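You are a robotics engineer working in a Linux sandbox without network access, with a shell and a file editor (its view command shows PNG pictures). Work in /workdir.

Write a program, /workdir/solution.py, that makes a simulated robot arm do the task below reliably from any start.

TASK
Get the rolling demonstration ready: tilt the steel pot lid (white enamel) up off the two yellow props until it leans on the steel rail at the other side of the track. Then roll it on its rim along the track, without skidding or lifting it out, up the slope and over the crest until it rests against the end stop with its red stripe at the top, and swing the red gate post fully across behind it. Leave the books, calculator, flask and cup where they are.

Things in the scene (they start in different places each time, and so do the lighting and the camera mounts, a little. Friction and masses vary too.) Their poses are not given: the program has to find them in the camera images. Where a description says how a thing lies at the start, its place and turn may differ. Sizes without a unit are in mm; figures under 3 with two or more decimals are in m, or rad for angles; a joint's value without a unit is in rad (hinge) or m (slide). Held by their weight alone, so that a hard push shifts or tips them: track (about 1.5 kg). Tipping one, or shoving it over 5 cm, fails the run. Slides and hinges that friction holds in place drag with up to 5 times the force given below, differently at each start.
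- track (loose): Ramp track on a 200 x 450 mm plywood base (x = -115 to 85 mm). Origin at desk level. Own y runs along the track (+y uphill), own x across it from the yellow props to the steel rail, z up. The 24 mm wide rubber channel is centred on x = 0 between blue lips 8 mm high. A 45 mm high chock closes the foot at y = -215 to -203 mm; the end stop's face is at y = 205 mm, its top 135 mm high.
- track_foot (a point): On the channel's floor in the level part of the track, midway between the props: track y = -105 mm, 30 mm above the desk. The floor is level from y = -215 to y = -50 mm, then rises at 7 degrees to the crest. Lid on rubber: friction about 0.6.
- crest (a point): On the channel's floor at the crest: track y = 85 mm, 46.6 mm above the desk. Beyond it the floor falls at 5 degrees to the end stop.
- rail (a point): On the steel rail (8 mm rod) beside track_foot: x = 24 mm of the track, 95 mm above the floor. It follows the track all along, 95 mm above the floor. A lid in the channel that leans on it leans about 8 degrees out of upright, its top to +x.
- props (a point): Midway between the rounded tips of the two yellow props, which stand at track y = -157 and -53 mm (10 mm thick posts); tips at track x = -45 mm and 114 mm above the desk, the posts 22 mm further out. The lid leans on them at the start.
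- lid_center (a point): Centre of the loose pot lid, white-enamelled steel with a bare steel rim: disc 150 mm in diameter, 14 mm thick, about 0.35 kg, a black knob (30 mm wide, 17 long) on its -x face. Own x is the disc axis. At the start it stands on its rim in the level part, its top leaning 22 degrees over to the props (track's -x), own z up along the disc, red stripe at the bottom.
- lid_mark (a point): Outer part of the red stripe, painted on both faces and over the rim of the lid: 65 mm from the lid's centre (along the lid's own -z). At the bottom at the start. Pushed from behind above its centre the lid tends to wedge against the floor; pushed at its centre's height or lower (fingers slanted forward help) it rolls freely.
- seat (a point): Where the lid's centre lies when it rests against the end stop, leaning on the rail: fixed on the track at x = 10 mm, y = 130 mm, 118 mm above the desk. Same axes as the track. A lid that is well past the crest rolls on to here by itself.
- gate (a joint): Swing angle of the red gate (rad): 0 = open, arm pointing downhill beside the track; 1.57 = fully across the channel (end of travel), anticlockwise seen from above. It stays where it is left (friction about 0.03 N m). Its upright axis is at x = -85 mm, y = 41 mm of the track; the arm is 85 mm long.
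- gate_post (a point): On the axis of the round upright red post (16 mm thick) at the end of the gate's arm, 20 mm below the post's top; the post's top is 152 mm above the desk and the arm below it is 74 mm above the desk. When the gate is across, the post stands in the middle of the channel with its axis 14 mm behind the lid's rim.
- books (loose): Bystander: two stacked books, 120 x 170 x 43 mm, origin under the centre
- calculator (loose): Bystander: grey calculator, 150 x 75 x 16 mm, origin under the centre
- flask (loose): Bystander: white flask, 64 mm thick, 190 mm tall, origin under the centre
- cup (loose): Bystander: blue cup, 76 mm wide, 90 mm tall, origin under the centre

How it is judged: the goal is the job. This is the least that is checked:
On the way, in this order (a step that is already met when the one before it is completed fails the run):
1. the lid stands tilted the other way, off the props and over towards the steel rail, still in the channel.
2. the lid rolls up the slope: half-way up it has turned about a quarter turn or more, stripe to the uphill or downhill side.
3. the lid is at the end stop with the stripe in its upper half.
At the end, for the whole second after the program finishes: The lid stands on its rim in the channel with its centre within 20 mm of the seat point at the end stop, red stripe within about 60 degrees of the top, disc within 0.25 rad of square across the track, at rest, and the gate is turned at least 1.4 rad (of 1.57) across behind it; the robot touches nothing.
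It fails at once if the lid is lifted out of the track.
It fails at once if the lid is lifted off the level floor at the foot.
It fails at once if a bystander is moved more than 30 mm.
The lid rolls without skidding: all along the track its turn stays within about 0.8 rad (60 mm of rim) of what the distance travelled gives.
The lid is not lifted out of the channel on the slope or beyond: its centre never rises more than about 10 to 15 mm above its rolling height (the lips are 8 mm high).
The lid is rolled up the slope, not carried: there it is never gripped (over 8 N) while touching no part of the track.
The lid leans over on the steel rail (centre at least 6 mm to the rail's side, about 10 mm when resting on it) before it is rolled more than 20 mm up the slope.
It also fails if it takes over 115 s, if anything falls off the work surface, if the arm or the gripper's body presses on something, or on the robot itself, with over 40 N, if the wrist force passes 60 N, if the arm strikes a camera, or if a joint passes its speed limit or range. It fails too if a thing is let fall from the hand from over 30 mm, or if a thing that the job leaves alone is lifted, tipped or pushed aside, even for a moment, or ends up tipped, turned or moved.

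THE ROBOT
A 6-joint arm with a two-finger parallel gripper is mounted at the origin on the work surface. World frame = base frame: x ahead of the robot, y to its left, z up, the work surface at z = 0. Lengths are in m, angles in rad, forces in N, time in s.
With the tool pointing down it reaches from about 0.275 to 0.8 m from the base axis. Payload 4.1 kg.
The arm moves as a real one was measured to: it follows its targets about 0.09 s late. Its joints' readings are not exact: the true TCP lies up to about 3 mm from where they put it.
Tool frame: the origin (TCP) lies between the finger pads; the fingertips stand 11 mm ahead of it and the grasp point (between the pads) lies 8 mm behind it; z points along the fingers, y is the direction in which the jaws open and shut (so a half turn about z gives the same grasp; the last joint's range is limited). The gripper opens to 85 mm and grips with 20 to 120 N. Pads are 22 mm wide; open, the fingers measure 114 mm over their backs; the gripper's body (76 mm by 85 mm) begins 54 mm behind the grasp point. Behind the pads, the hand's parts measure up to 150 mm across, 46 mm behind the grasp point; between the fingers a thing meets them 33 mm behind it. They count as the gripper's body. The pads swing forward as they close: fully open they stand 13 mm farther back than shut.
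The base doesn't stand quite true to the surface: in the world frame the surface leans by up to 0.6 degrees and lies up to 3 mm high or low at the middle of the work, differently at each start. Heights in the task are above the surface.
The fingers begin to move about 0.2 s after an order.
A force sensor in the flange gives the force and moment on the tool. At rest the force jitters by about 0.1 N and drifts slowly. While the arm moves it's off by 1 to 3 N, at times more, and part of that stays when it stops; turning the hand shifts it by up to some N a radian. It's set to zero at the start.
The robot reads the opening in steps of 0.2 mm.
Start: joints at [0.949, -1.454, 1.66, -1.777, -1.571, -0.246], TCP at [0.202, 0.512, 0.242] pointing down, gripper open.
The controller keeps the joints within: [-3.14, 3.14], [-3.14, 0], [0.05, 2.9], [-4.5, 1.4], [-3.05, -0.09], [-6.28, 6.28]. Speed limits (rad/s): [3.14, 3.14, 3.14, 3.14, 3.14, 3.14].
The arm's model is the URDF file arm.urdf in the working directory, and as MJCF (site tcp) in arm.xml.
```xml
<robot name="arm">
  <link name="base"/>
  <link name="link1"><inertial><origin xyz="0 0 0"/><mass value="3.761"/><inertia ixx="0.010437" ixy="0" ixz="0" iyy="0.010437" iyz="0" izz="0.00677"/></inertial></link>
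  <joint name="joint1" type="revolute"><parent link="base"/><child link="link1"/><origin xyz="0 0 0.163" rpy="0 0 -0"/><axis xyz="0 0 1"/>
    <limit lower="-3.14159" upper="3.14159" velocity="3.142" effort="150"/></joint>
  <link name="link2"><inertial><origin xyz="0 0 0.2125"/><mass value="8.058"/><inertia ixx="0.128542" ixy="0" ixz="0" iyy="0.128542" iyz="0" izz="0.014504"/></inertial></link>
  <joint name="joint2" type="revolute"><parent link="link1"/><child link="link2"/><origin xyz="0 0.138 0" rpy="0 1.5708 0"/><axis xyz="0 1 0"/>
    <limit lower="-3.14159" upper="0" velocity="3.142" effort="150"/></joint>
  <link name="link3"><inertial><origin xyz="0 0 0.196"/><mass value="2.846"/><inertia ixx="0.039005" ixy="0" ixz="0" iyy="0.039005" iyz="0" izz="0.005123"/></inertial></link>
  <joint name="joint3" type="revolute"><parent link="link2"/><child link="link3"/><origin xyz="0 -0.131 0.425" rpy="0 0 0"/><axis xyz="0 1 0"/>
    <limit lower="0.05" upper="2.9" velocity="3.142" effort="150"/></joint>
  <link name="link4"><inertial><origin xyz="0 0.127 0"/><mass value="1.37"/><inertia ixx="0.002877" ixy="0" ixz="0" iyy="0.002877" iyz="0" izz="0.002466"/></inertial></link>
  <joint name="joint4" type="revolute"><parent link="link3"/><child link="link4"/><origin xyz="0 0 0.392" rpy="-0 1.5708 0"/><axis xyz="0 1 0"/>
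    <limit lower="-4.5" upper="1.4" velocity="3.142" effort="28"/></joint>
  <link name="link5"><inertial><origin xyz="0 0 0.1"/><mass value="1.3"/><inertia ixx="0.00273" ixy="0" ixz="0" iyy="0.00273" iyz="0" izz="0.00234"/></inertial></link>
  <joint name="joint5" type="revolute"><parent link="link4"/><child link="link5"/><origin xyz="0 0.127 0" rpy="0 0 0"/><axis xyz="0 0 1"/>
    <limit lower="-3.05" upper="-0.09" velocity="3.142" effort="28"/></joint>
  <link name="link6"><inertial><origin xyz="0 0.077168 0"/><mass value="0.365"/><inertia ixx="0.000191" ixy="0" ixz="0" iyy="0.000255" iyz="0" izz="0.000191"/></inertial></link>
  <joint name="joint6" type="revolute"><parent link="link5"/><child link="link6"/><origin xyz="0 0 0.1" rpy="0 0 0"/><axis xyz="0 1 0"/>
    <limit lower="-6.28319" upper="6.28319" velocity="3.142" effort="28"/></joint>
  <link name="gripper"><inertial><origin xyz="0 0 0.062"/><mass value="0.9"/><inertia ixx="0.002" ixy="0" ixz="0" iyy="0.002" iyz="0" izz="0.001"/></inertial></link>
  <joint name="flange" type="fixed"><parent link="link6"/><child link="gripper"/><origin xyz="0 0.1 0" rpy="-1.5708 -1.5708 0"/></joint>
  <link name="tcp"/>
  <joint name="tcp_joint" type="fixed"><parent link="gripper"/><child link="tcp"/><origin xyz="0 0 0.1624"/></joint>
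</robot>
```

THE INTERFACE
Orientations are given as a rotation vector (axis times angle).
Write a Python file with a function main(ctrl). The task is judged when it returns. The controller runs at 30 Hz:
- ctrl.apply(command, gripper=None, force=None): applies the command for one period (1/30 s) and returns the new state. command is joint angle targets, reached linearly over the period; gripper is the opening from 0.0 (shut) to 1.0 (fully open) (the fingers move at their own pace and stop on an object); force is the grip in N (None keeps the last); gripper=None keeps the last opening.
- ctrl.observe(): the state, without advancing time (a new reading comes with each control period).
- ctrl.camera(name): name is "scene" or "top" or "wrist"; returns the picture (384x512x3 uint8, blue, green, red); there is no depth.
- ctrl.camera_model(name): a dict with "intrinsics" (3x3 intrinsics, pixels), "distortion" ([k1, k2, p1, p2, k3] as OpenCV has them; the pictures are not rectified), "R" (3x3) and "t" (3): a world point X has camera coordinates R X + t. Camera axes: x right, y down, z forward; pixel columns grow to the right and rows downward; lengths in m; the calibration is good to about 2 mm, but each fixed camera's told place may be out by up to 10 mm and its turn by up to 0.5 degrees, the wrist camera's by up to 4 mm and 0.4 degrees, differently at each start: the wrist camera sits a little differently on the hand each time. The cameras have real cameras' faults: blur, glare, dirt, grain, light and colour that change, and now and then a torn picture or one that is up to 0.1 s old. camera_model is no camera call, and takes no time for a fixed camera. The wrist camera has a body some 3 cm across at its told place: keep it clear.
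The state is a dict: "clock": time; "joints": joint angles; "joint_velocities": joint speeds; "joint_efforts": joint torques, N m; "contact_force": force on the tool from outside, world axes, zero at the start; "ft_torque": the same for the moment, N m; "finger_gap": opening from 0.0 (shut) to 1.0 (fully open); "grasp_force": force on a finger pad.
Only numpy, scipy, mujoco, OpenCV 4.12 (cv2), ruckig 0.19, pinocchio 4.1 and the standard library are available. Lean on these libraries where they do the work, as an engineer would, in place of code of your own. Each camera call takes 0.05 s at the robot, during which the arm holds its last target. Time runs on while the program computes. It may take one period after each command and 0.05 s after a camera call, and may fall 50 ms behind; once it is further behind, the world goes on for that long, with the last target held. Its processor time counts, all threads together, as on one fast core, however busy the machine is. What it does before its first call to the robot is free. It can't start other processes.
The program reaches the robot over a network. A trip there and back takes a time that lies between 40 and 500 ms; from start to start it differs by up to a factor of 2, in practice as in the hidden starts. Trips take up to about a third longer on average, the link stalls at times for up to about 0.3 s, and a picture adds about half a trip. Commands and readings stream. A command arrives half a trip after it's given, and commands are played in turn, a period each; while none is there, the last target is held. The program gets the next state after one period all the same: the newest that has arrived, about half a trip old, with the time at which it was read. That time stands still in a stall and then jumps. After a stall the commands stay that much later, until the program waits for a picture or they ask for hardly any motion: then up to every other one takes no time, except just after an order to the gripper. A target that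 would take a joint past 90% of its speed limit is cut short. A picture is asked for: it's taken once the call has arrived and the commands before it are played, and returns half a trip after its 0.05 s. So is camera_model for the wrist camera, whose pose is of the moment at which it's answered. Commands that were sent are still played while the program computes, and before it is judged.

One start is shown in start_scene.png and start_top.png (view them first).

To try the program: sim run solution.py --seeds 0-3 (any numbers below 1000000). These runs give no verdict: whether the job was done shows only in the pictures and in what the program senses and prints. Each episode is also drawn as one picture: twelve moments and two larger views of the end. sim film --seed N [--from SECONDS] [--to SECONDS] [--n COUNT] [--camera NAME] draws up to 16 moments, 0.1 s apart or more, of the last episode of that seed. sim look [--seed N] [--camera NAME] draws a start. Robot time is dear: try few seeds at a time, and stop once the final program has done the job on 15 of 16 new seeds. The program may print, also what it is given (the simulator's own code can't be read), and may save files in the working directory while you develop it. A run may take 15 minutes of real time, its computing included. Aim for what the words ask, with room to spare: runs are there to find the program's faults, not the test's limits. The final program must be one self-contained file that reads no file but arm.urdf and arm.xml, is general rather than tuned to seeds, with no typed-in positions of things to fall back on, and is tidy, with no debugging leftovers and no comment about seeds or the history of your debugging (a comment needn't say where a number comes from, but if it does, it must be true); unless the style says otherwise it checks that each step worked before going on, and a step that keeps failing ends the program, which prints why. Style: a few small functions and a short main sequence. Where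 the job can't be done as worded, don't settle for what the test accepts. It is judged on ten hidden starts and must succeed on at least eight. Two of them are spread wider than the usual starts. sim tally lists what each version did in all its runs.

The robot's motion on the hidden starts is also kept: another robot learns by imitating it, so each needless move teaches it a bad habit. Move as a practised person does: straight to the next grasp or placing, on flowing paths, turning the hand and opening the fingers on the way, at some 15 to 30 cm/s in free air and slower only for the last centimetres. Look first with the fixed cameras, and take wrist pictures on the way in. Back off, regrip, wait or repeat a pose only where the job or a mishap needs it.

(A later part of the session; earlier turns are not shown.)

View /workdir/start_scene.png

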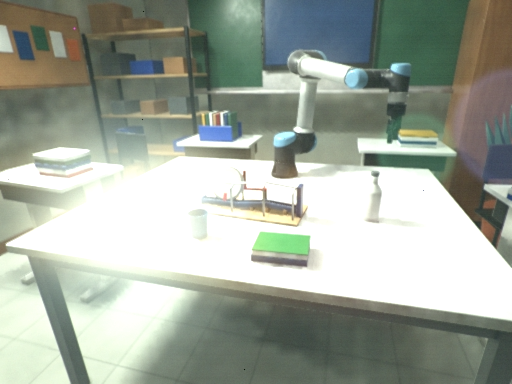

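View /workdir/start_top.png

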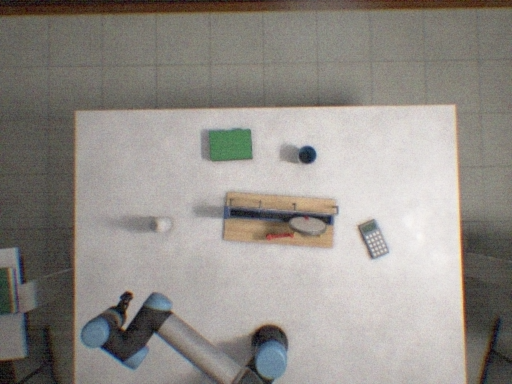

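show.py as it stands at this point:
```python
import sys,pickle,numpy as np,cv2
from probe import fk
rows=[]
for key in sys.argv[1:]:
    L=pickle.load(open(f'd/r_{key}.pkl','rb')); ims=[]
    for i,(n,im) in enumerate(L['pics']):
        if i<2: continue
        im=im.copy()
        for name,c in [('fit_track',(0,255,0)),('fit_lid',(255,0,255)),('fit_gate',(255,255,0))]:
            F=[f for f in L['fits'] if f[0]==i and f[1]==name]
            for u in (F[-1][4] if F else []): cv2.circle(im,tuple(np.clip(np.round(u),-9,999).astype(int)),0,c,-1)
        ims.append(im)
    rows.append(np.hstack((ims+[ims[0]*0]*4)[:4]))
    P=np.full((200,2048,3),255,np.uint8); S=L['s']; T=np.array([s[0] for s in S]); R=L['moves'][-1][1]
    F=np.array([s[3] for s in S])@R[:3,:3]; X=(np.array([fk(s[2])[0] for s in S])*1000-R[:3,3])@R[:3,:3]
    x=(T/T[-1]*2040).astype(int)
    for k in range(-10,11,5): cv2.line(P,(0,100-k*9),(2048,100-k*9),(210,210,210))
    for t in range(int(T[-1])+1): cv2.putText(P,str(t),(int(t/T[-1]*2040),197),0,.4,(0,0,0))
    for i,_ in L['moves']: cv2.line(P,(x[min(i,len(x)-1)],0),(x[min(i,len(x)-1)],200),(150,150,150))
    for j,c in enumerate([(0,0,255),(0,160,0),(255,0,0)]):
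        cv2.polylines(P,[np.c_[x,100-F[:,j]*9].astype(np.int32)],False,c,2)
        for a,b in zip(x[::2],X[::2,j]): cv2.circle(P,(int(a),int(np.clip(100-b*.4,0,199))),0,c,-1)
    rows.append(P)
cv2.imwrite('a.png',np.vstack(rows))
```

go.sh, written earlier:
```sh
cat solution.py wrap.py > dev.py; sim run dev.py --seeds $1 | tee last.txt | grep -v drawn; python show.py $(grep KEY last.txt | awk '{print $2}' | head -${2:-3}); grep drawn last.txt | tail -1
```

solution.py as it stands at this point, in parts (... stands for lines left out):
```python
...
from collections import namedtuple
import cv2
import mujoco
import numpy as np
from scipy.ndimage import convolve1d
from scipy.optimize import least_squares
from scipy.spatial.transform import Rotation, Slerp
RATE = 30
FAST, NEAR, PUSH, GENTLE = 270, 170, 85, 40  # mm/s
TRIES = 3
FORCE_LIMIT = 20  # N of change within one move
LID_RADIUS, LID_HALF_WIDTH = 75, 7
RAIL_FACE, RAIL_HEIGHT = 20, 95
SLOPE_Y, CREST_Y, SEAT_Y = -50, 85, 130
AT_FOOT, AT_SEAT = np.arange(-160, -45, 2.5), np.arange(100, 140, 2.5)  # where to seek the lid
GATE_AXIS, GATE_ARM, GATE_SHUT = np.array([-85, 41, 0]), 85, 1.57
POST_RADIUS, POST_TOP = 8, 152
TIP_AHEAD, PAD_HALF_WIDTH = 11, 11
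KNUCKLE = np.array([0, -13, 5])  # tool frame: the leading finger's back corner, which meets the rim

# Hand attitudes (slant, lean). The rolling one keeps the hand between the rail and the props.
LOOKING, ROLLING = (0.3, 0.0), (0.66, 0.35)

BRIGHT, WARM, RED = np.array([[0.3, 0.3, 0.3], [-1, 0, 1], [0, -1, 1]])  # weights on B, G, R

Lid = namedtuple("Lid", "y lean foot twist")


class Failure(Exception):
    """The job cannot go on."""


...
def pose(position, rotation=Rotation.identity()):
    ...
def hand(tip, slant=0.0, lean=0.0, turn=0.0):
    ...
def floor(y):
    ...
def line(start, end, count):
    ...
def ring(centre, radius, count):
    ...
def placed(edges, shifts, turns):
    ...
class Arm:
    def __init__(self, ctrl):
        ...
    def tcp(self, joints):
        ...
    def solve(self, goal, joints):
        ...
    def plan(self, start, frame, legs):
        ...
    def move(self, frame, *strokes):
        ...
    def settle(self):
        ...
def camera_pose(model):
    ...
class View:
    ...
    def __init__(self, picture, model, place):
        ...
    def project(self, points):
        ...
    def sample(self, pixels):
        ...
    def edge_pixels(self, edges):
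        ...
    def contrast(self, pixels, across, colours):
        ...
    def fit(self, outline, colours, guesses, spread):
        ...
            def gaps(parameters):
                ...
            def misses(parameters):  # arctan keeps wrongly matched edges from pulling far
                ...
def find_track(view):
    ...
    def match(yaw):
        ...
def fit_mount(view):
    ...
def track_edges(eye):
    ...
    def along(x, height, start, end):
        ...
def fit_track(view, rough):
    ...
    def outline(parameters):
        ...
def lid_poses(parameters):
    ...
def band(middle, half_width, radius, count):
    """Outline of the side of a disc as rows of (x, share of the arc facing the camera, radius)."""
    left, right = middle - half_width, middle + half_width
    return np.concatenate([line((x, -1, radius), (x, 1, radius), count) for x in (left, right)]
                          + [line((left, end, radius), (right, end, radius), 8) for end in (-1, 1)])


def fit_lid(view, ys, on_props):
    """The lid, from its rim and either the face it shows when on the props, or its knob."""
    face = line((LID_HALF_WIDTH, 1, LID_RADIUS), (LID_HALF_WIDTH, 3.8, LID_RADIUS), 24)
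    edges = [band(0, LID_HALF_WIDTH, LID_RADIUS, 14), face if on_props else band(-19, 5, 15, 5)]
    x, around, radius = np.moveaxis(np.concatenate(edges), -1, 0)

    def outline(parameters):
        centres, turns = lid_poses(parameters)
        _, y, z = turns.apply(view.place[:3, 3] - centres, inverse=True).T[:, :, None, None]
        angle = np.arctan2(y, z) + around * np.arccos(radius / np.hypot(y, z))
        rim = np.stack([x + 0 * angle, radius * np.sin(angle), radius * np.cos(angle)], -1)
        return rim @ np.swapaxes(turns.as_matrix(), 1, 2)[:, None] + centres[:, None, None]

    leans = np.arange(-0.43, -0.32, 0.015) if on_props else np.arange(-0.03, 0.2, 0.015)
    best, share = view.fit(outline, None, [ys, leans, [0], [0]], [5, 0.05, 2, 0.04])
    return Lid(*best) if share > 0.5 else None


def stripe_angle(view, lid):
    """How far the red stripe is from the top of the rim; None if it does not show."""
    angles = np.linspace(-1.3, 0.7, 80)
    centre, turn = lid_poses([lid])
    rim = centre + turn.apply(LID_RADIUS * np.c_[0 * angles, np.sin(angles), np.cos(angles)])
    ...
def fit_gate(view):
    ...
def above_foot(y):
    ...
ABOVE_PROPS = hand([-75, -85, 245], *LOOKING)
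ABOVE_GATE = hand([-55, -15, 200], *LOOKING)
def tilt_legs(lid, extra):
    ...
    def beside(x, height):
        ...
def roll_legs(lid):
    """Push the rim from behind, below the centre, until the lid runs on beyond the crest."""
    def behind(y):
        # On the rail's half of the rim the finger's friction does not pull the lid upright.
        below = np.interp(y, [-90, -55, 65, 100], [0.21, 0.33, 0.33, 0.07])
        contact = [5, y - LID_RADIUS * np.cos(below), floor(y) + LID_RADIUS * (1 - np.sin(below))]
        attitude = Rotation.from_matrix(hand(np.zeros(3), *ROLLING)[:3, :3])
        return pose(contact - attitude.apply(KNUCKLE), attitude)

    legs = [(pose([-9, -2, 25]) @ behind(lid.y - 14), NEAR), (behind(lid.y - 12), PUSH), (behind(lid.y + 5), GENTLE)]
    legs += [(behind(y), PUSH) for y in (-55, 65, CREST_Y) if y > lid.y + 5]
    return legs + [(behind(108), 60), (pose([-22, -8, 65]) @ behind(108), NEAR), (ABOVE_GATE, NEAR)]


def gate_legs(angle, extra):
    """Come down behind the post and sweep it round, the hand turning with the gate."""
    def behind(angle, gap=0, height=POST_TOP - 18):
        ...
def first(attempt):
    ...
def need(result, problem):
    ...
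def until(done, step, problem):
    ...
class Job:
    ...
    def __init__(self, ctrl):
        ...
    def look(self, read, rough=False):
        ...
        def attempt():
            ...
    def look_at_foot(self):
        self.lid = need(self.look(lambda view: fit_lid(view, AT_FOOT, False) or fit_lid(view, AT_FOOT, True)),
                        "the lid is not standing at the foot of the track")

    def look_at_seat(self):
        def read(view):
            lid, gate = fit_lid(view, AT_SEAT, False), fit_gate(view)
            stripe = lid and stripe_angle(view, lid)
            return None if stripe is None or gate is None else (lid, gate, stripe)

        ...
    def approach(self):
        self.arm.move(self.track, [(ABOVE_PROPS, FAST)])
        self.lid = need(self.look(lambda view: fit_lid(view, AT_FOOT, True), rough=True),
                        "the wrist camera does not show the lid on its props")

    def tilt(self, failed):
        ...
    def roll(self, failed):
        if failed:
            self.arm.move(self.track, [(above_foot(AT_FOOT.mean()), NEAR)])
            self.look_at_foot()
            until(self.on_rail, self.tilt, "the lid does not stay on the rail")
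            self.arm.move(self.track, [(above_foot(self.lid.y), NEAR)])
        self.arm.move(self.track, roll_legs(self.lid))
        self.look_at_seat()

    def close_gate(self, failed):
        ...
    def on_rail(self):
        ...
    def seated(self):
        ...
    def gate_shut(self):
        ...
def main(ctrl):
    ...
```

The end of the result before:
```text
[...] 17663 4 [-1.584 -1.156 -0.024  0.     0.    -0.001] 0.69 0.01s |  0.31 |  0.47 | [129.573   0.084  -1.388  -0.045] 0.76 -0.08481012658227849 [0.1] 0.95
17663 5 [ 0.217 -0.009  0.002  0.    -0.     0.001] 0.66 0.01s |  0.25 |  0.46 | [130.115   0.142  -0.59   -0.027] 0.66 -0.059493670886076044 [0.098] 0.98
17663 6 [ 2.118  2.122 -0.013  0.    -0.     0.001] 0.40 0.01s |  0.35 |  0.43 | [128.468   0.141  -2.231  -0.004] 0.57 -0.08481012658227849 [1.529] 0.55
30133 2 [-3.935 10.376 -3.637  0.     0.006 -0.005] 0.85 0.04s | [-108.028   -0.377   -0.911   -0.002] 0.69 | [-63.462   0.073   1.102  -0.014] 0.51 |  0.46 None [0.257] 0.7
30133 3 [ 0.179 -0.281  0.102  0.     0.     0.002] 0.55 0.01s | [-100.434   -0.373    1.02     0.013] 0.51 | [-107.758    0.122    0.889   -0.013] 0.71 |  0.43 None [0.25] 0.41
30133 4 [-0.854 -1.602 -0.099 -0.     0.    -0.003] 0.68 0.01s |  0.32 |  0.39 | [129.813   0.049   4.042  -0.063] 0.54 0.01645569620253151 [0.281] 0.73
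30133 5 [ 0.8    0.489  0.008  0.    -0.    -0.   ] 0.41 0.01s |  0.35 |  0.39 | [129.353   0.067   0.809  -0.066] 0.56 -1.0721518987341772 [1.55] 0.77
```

```bash
cd /workdir; python - <<'E'
s=open('solution.py').read()
s=s.replace('''    best, share = view.fit(outline, None, [ys, leans, [0], [0]], [5, 0.05, 2, 0.04])
    return Lid(*best) if share > 0.5 else None
''','''    best, share = view.fit(outline, None, [ys, leans, [0], [0]], [5, 0.05, 2, 0.04])
    return share, Lid(*best)


def find_lid(view, ys, *stances):
    """The lid in whichever of the stances fits the picture best, if any fits."""
    share, lid = max(fit_lid(view, ys, stance) for stance in stances)
    return lid if share > 0.4 else None
''')
s=s.replace("def fit_lid(view, ys, on_props):","def fit_lid(view, ys, stance):").replace("face if on_props else","face if stance == ON_PROPS else").replace("0.015) if on_props else","0.015) if stance == ON_PROPS else")
s=s.replace('''Lid = namedtuple("Lid", "y lean foot twist")''','''# The lid's place along the track, its lean to +x, the x of its foot and its twist about z.
Lid = namedtuple("Lid", "y lean foot twist")
ON_PROPS, STANDING = "on props", "standing"''')
s=s.replace("fit_lid(view, AT_FOOT, False) or fit_lid(view, AT_FOOT, True)","find_lid(view, AT_FOOT, STANDING, ON_PROPS)").replace("fit_lid(view, AT_SEAT, False)","find_lid(view, AT_SEAT, STANDING)").replace("fit_lid(view, AT_FOOT, True)","find_lid(view, AT_FOOT, ON_PROPS)")
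s=s.replace('''            self.arm.move(self.track, [(above_foot(AT_FOOT.mean()), NEAR)])
''','''            self.arm.move(self.track, [(pose([0, 0, 40]) @ above_foot(AT_FOOT.mean()), NEAR)])
''').replace('''            self.arm.move(self.track, [(above_foot(self.lid.y), NEAR)])
''','')
s=s.replace('''    legs = [(pose([-9, -2, 25]) @ behind(lid.y - 14), NEAR), (behind(lid.y - 12), PUSH), (behind(lid.y + 5), GENTLE)]
''','''    legs = [(above_foot(lid.y), NEAR), (pose([-9, -2, 25]) @ behind(lid.y - 14), NEAR),
            (behind(lid.y - 12), PUSH), (behind(lid.y + 5), GENTLE)]
''')
open('solution.py','w').write(s)
E
cat > fault.py <<'E'

_t,_r,_g=tilt_legs,roll_legs,gate_legs; _n={'t':0,'r':0,'g':0}
def tilt_legs(l,e):
    _n['t']+=1; a,b=_t(l,e); return (a[:-2],[a[-4]]) if _n['t']==1 else (a,b)
def roll_legs(l):
    _n['r']+=1; a=_r(l)
    if _n['r']>1: return a
    p=pose([0,14,2])@a[4][0]; return a[:5]+[(p,PUSH),(pose([-25,-25,80])@p,NEAR),(pose([-25,-25,115])@p,NEAR),a[-1]]
def gate_legs(g,e):
    _n['g']+=1; a,b=_g(g,e); return (a[:-8],[(pose([-5,-5,80])@a[-9][0],NEAR),b[-1]]) if _n['g']==1 else (a,b)
E
cat solution.py fault.py wrap.py > devf.py; sim run devf.py --seeds 4
```

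```text
seed 4: ran (30.59 s, 0.1 s of it while the program computed)
  peaks (forces smoothed over 0.04 s; joint_speed as a share of its limit): {'wrist_N': 2.57, 'joint_speed': 0.34}
  printed:
    Done: stripe 5 degrees from the top, gate at 1.58 rad.
    KEY 44086
      0.9 1 fit_mount [-0.799  0.265 -3.321] 0.77
      4.3 2 fit_track [-0.325 -4.437  2.823 -0.004  0.017 -0.   ] 0.86
      4.3 2 fit_track [-0.33  -4.447  2.842 -0.004  0.017 -0.   ] 0.85
      4.3 2 fit_lid [-108.389   -0.375   -0.196    0.006] 0.69
      8.2 3 fit_track [-0.1    1.087  0.005  0.    -0.     0.003] 0.52
      8.2 3 fit_lid [-156.8      0.07     1.685    0.004] 0.67
      8.2 3 fit_lid [-85.599  -0.421   1.448   0.051] 0.37
     13.5 4 fit_track [-0.338 -1.71  -0.021 -0.     0.    -0.004] 0.63
     13.5 4 fit_lid [106.217   0.054  -1.418  -0.012] 0.4
     13.5 4 fit_gate [0.311] 0.98
     13.9 5 fit_track [ 0.252  0.284  0.01  -0.    -0.     0.001] 0.65
     13.9 5 fit_lid [106.464   0.05   -1.355  -0.008] 0.47
     13.9 5 fit_gate [0.308] 0.98
     14.3 6 fit_track [ 0.001 -0.012  0.005 -0.    -0.     0.   ] 0.65
     14.3 6 fit_lid [122.637   0.018   0.54    0.029] 0.54
     14.3 6 fit_gate [0.308] 0.98
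     16.4 7 fit_track [-0.173  1.672  0.001  0.    -0.     0.003] 0.65
     16.4 7 fit_lid [-69.288   0.12    0.513  -0.007] 0.76
     16.5 7 fit_lid [-68.348  -0.33   -0.073  -0.03 ] 0.44
     21.9 8 fit_track [-0.329 -2.449 -0.019 -0.     0.    -0.003] 0.6
     21.9 8 fit_lid [129.812   0.105   3.729  -0.022] 0.63
     21.9 8 fit_gate [0.313] 1.0
     25.7 9 fit_track [ 1.636 -0.162  0.022 -0.    -0.     0.001] 0.4
     25.7 9 fit_gate [1.097] 0.84
     29.2 10 fit_track [-0.135 -0.005  0.018 -0.    -0.    -0.001] 0.41
     29.2 10 fit_gate [1.576] 0.84
seed 4 drawn, picture: /workdir/pics/film_17_4.png
1 run
```

```bash
cd /workdir; python show.py 44086; sim film --seed 4 --from 4.5 --to 12.5 --n 16 --camera wrist
```

View /workdir/a.png

View /workdir/pics/part_2_4.png

```text
picture: /workdir/pics/part_2_4.png
```

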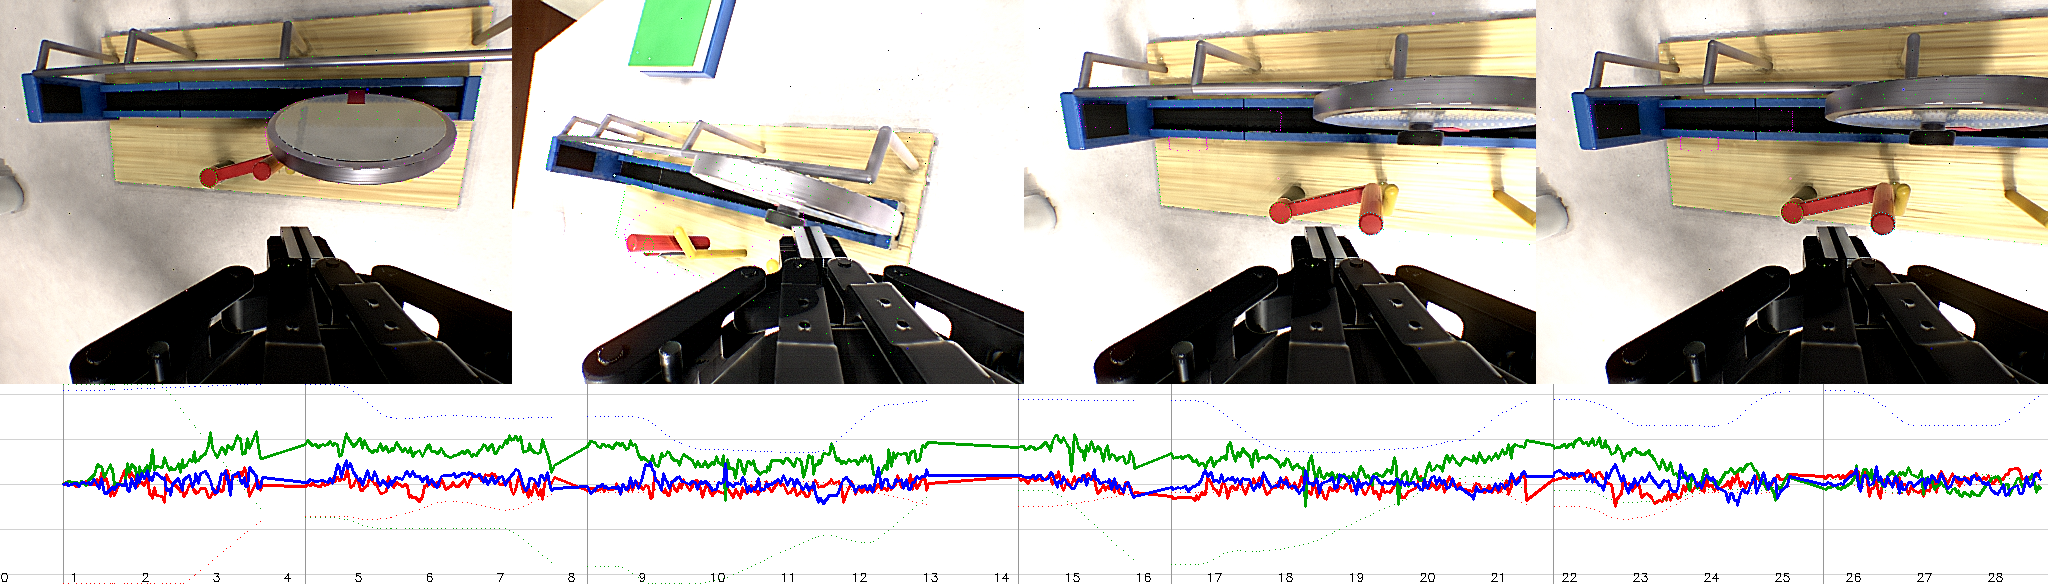

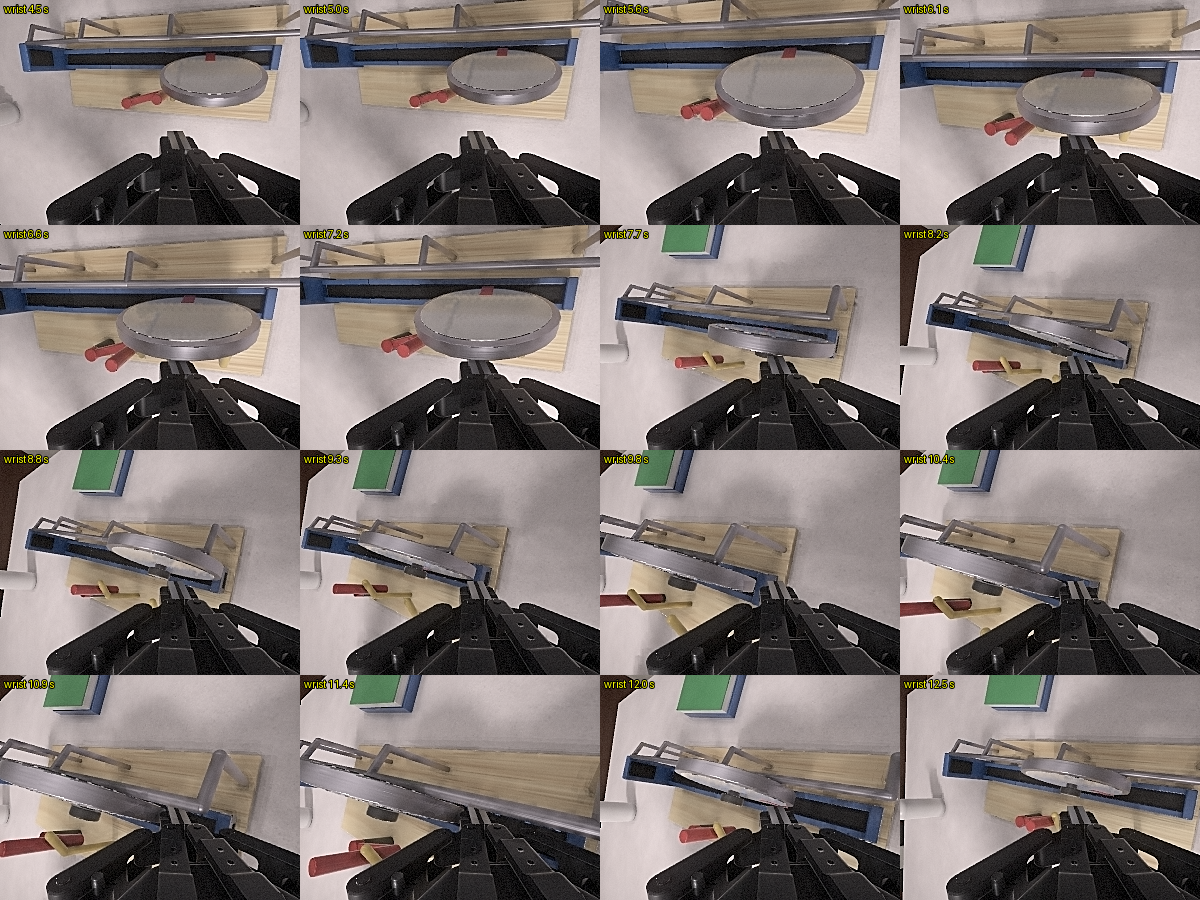

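```bash
cd /workdir; sh go.sh 5-8 4
```

View /workdir/a.png

```text
seed 5: ran (20.87 s, 0.05 s of it while the program computed)
  peaks (forces smoothed over 0.04 s; joint_speed as a share of its limit): {'wrist_N': 2.48, 'joint_speed': 0.35}
  printed:
    Done: stripe 3 degrees from the top, gate at 1.55 rad.
    KEY 39019
      1.2 1 fit_mount [-2.597 -0.688 -1.908] 0.79
      5.0 2 fit_track [-4.019 -0.968 -2.739  0.002  0.014 -0.019] 0.88
      5.0 2 fit_track [-4.025 -0.951 -2.71   0.002  0.014 -0.019] 0.87
      5.0 2 fit_lid [-108.68    -0.371   -0.692    0.003] 0.71
      9.3 3 fit_track [0.572 2.145 0.131 0.    0.    0.002] 0.66
      9.3 3 fit_lid [-110.891    0.119    1.396   -0.013] 0.71
      9.3 3 fit_lid [-75.641  -0.325  -1.827  -0.017] 0.59
     14.9 4 fit_track [-1.869 -2.984 -0.031  0.     0.    -0.003] 0.67
     14.9 4 fit_lid [129.838   0.09    1.471  -0.03 ] 0.64
     14.9 4 fit_gate [0.021] 0.82
     19.4 5 fit_track [ 1.68   1.615 -0.014  0.    -0.     0.002] 0.42
     19.4 5 fit_gate [1.546] 0.7
seed 6: ran (19.52 s, 0.05 s of it while the program computed)
  peaks (forces smoothed over 0.04 s; joint_speed as a share of its limit): {'wrist_N': 3.44, 'joint_speed': 0.33}
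  printed:
    Done: stripe -3 degrees from the top, gate at 1.55 rad.
    KEY 12153
      0.8 1 fit_mount [ 0.373 -0.886  2.601] 0.83
      4.4 2 fit_track [-0.552  3.567  1.699 -0.001  0.019 -0.021] 0.89
      4.4 2 fit_track [-0.557  3.518  1.671 -0.     0.019 -0.021] 0.89
      4.4 2 fit_lid [-102.301   -0.372   -0.403    0.002] 0.85
      8.5 3 fit_track [0.119 1.085 0.107 0.    0.    0.003] 0.59
      8.5 3 fit_lid [-102.453    0.118    1.432   -0.006] 0.81
      8.5 3 fit_lid [-82.226  -0.432   2.926   0.013] 0.35
     14.0 4 fit_track [-1.005 -2.403 -0.023 -0.     0.    -0.003] 0.67
     14.0 4 fit_lid [130.911   0.12    2.498  -0.007] 0.59
     14.0 4 fit_gate [0.246] 0.93
     18.1 5 fit_track [ 1.291  1.015 -0.015  0.    -0.     0.001] 0.43
     18.1 5 fit_gate [1.549] 0.86
seed 7: ran (18.53 s, 0.05 s of it while the program computed)
  peaks (forces smoothed over 0.04 s; joint_speed as a share of its limit): {'wrist_N': 2.95, 'joint_speed': 0.34}
  printed:
    Done: stripe -6 degrees from the top, gate at 1.56 rad.
    KEY 29192
      0.6 1 fit_mount [-0.277  1.193  1.929] 0.81
      3.8 2 fit_track [-13.514  -6.06   -1.211   0.002   0.011  -0.014] 0.82
      3.8 2 fit_track [-13.507  -6.021  -1.172   0.002   0.01   -0.014] 0.81
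      3.8 2 fit_lid [-95.034  -0.373  -1.013   0.005] 0.72
      7.8 3 fit_track [0.474 0.275 0.091 0.    0.    0.001] 0.62
      7.8 3 fit_lid [-95.688   0.129   0.4    -0.013] 0.63
      7.8 3 fit_lid [-78.445  -0.345  -0.916  -0.029] 0.59
     13.3 4 fit_track [-0.985 -1.256 -0.012 -0.     0.    -0.001] 0.68
     13.3 4 fit_lid [128.504   0.05    3.759  -0.065] 0.61
     13.3 4 fit_gate [0.29] 0.77
     17.2 5 fit_track [ 2.806 -0.878  0.01   0.    -0.    -0.002] 0.4
     17.2 5 fit_gate [1.561] 0.73
seed 8: ran (19.5 s, 0.05 s of it while the program computed)
  peaks (forces smoothed over 0.04 s; joint_speed as a share of its limit): {'wrist_N': 3.15, 'joint_speed': 0.36}
  printed:
    Done: stripe 4 degrees from the top, gate at 1.55 rad.
    KEY 3480
      0.9 1 fit_mount [1.138 1.733 0.646] 0.83
      4.0 2 fit_track [-2.861  7.075 -2.021 -0.008  0.013  0.006] 0.86
      4.0 2 fit_track [-2.857  7.072 -2.026 -0.008  0.013  0.006] 0.86
      4.0 2 fit_lid [-109.56    -0.37    -0.405   -0.002] 0.66
      8.1 3 fit_track [0.613 2.276 0.112 0.    0.    0.001] 0.64
      8.1 3 fit_lid [-110.398    0.122    1.16     0.001] 0.81
      8.2 3 fit_lid [-113.983   -0.448    0.656   -0.003] 0.49
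     13.8 4 fit_track [-1.702 -2.809 -0.008 -0.     0.    -0.001] 0.68
     13.8 4 fit_lid [129.584   0.113   1.92   -0.003] 0.67
     13.8 4 fit_gate [0.039] 0.91
     18.1 5 fit_track [ 2.783  0.462  0.006  0.    -0.    -0.   ] 0.39
     18.1 5 fit_gate [1.551] 0.8
4 run
seed 8 drawn, picture: /workdir/pics/film_21_8.png
```

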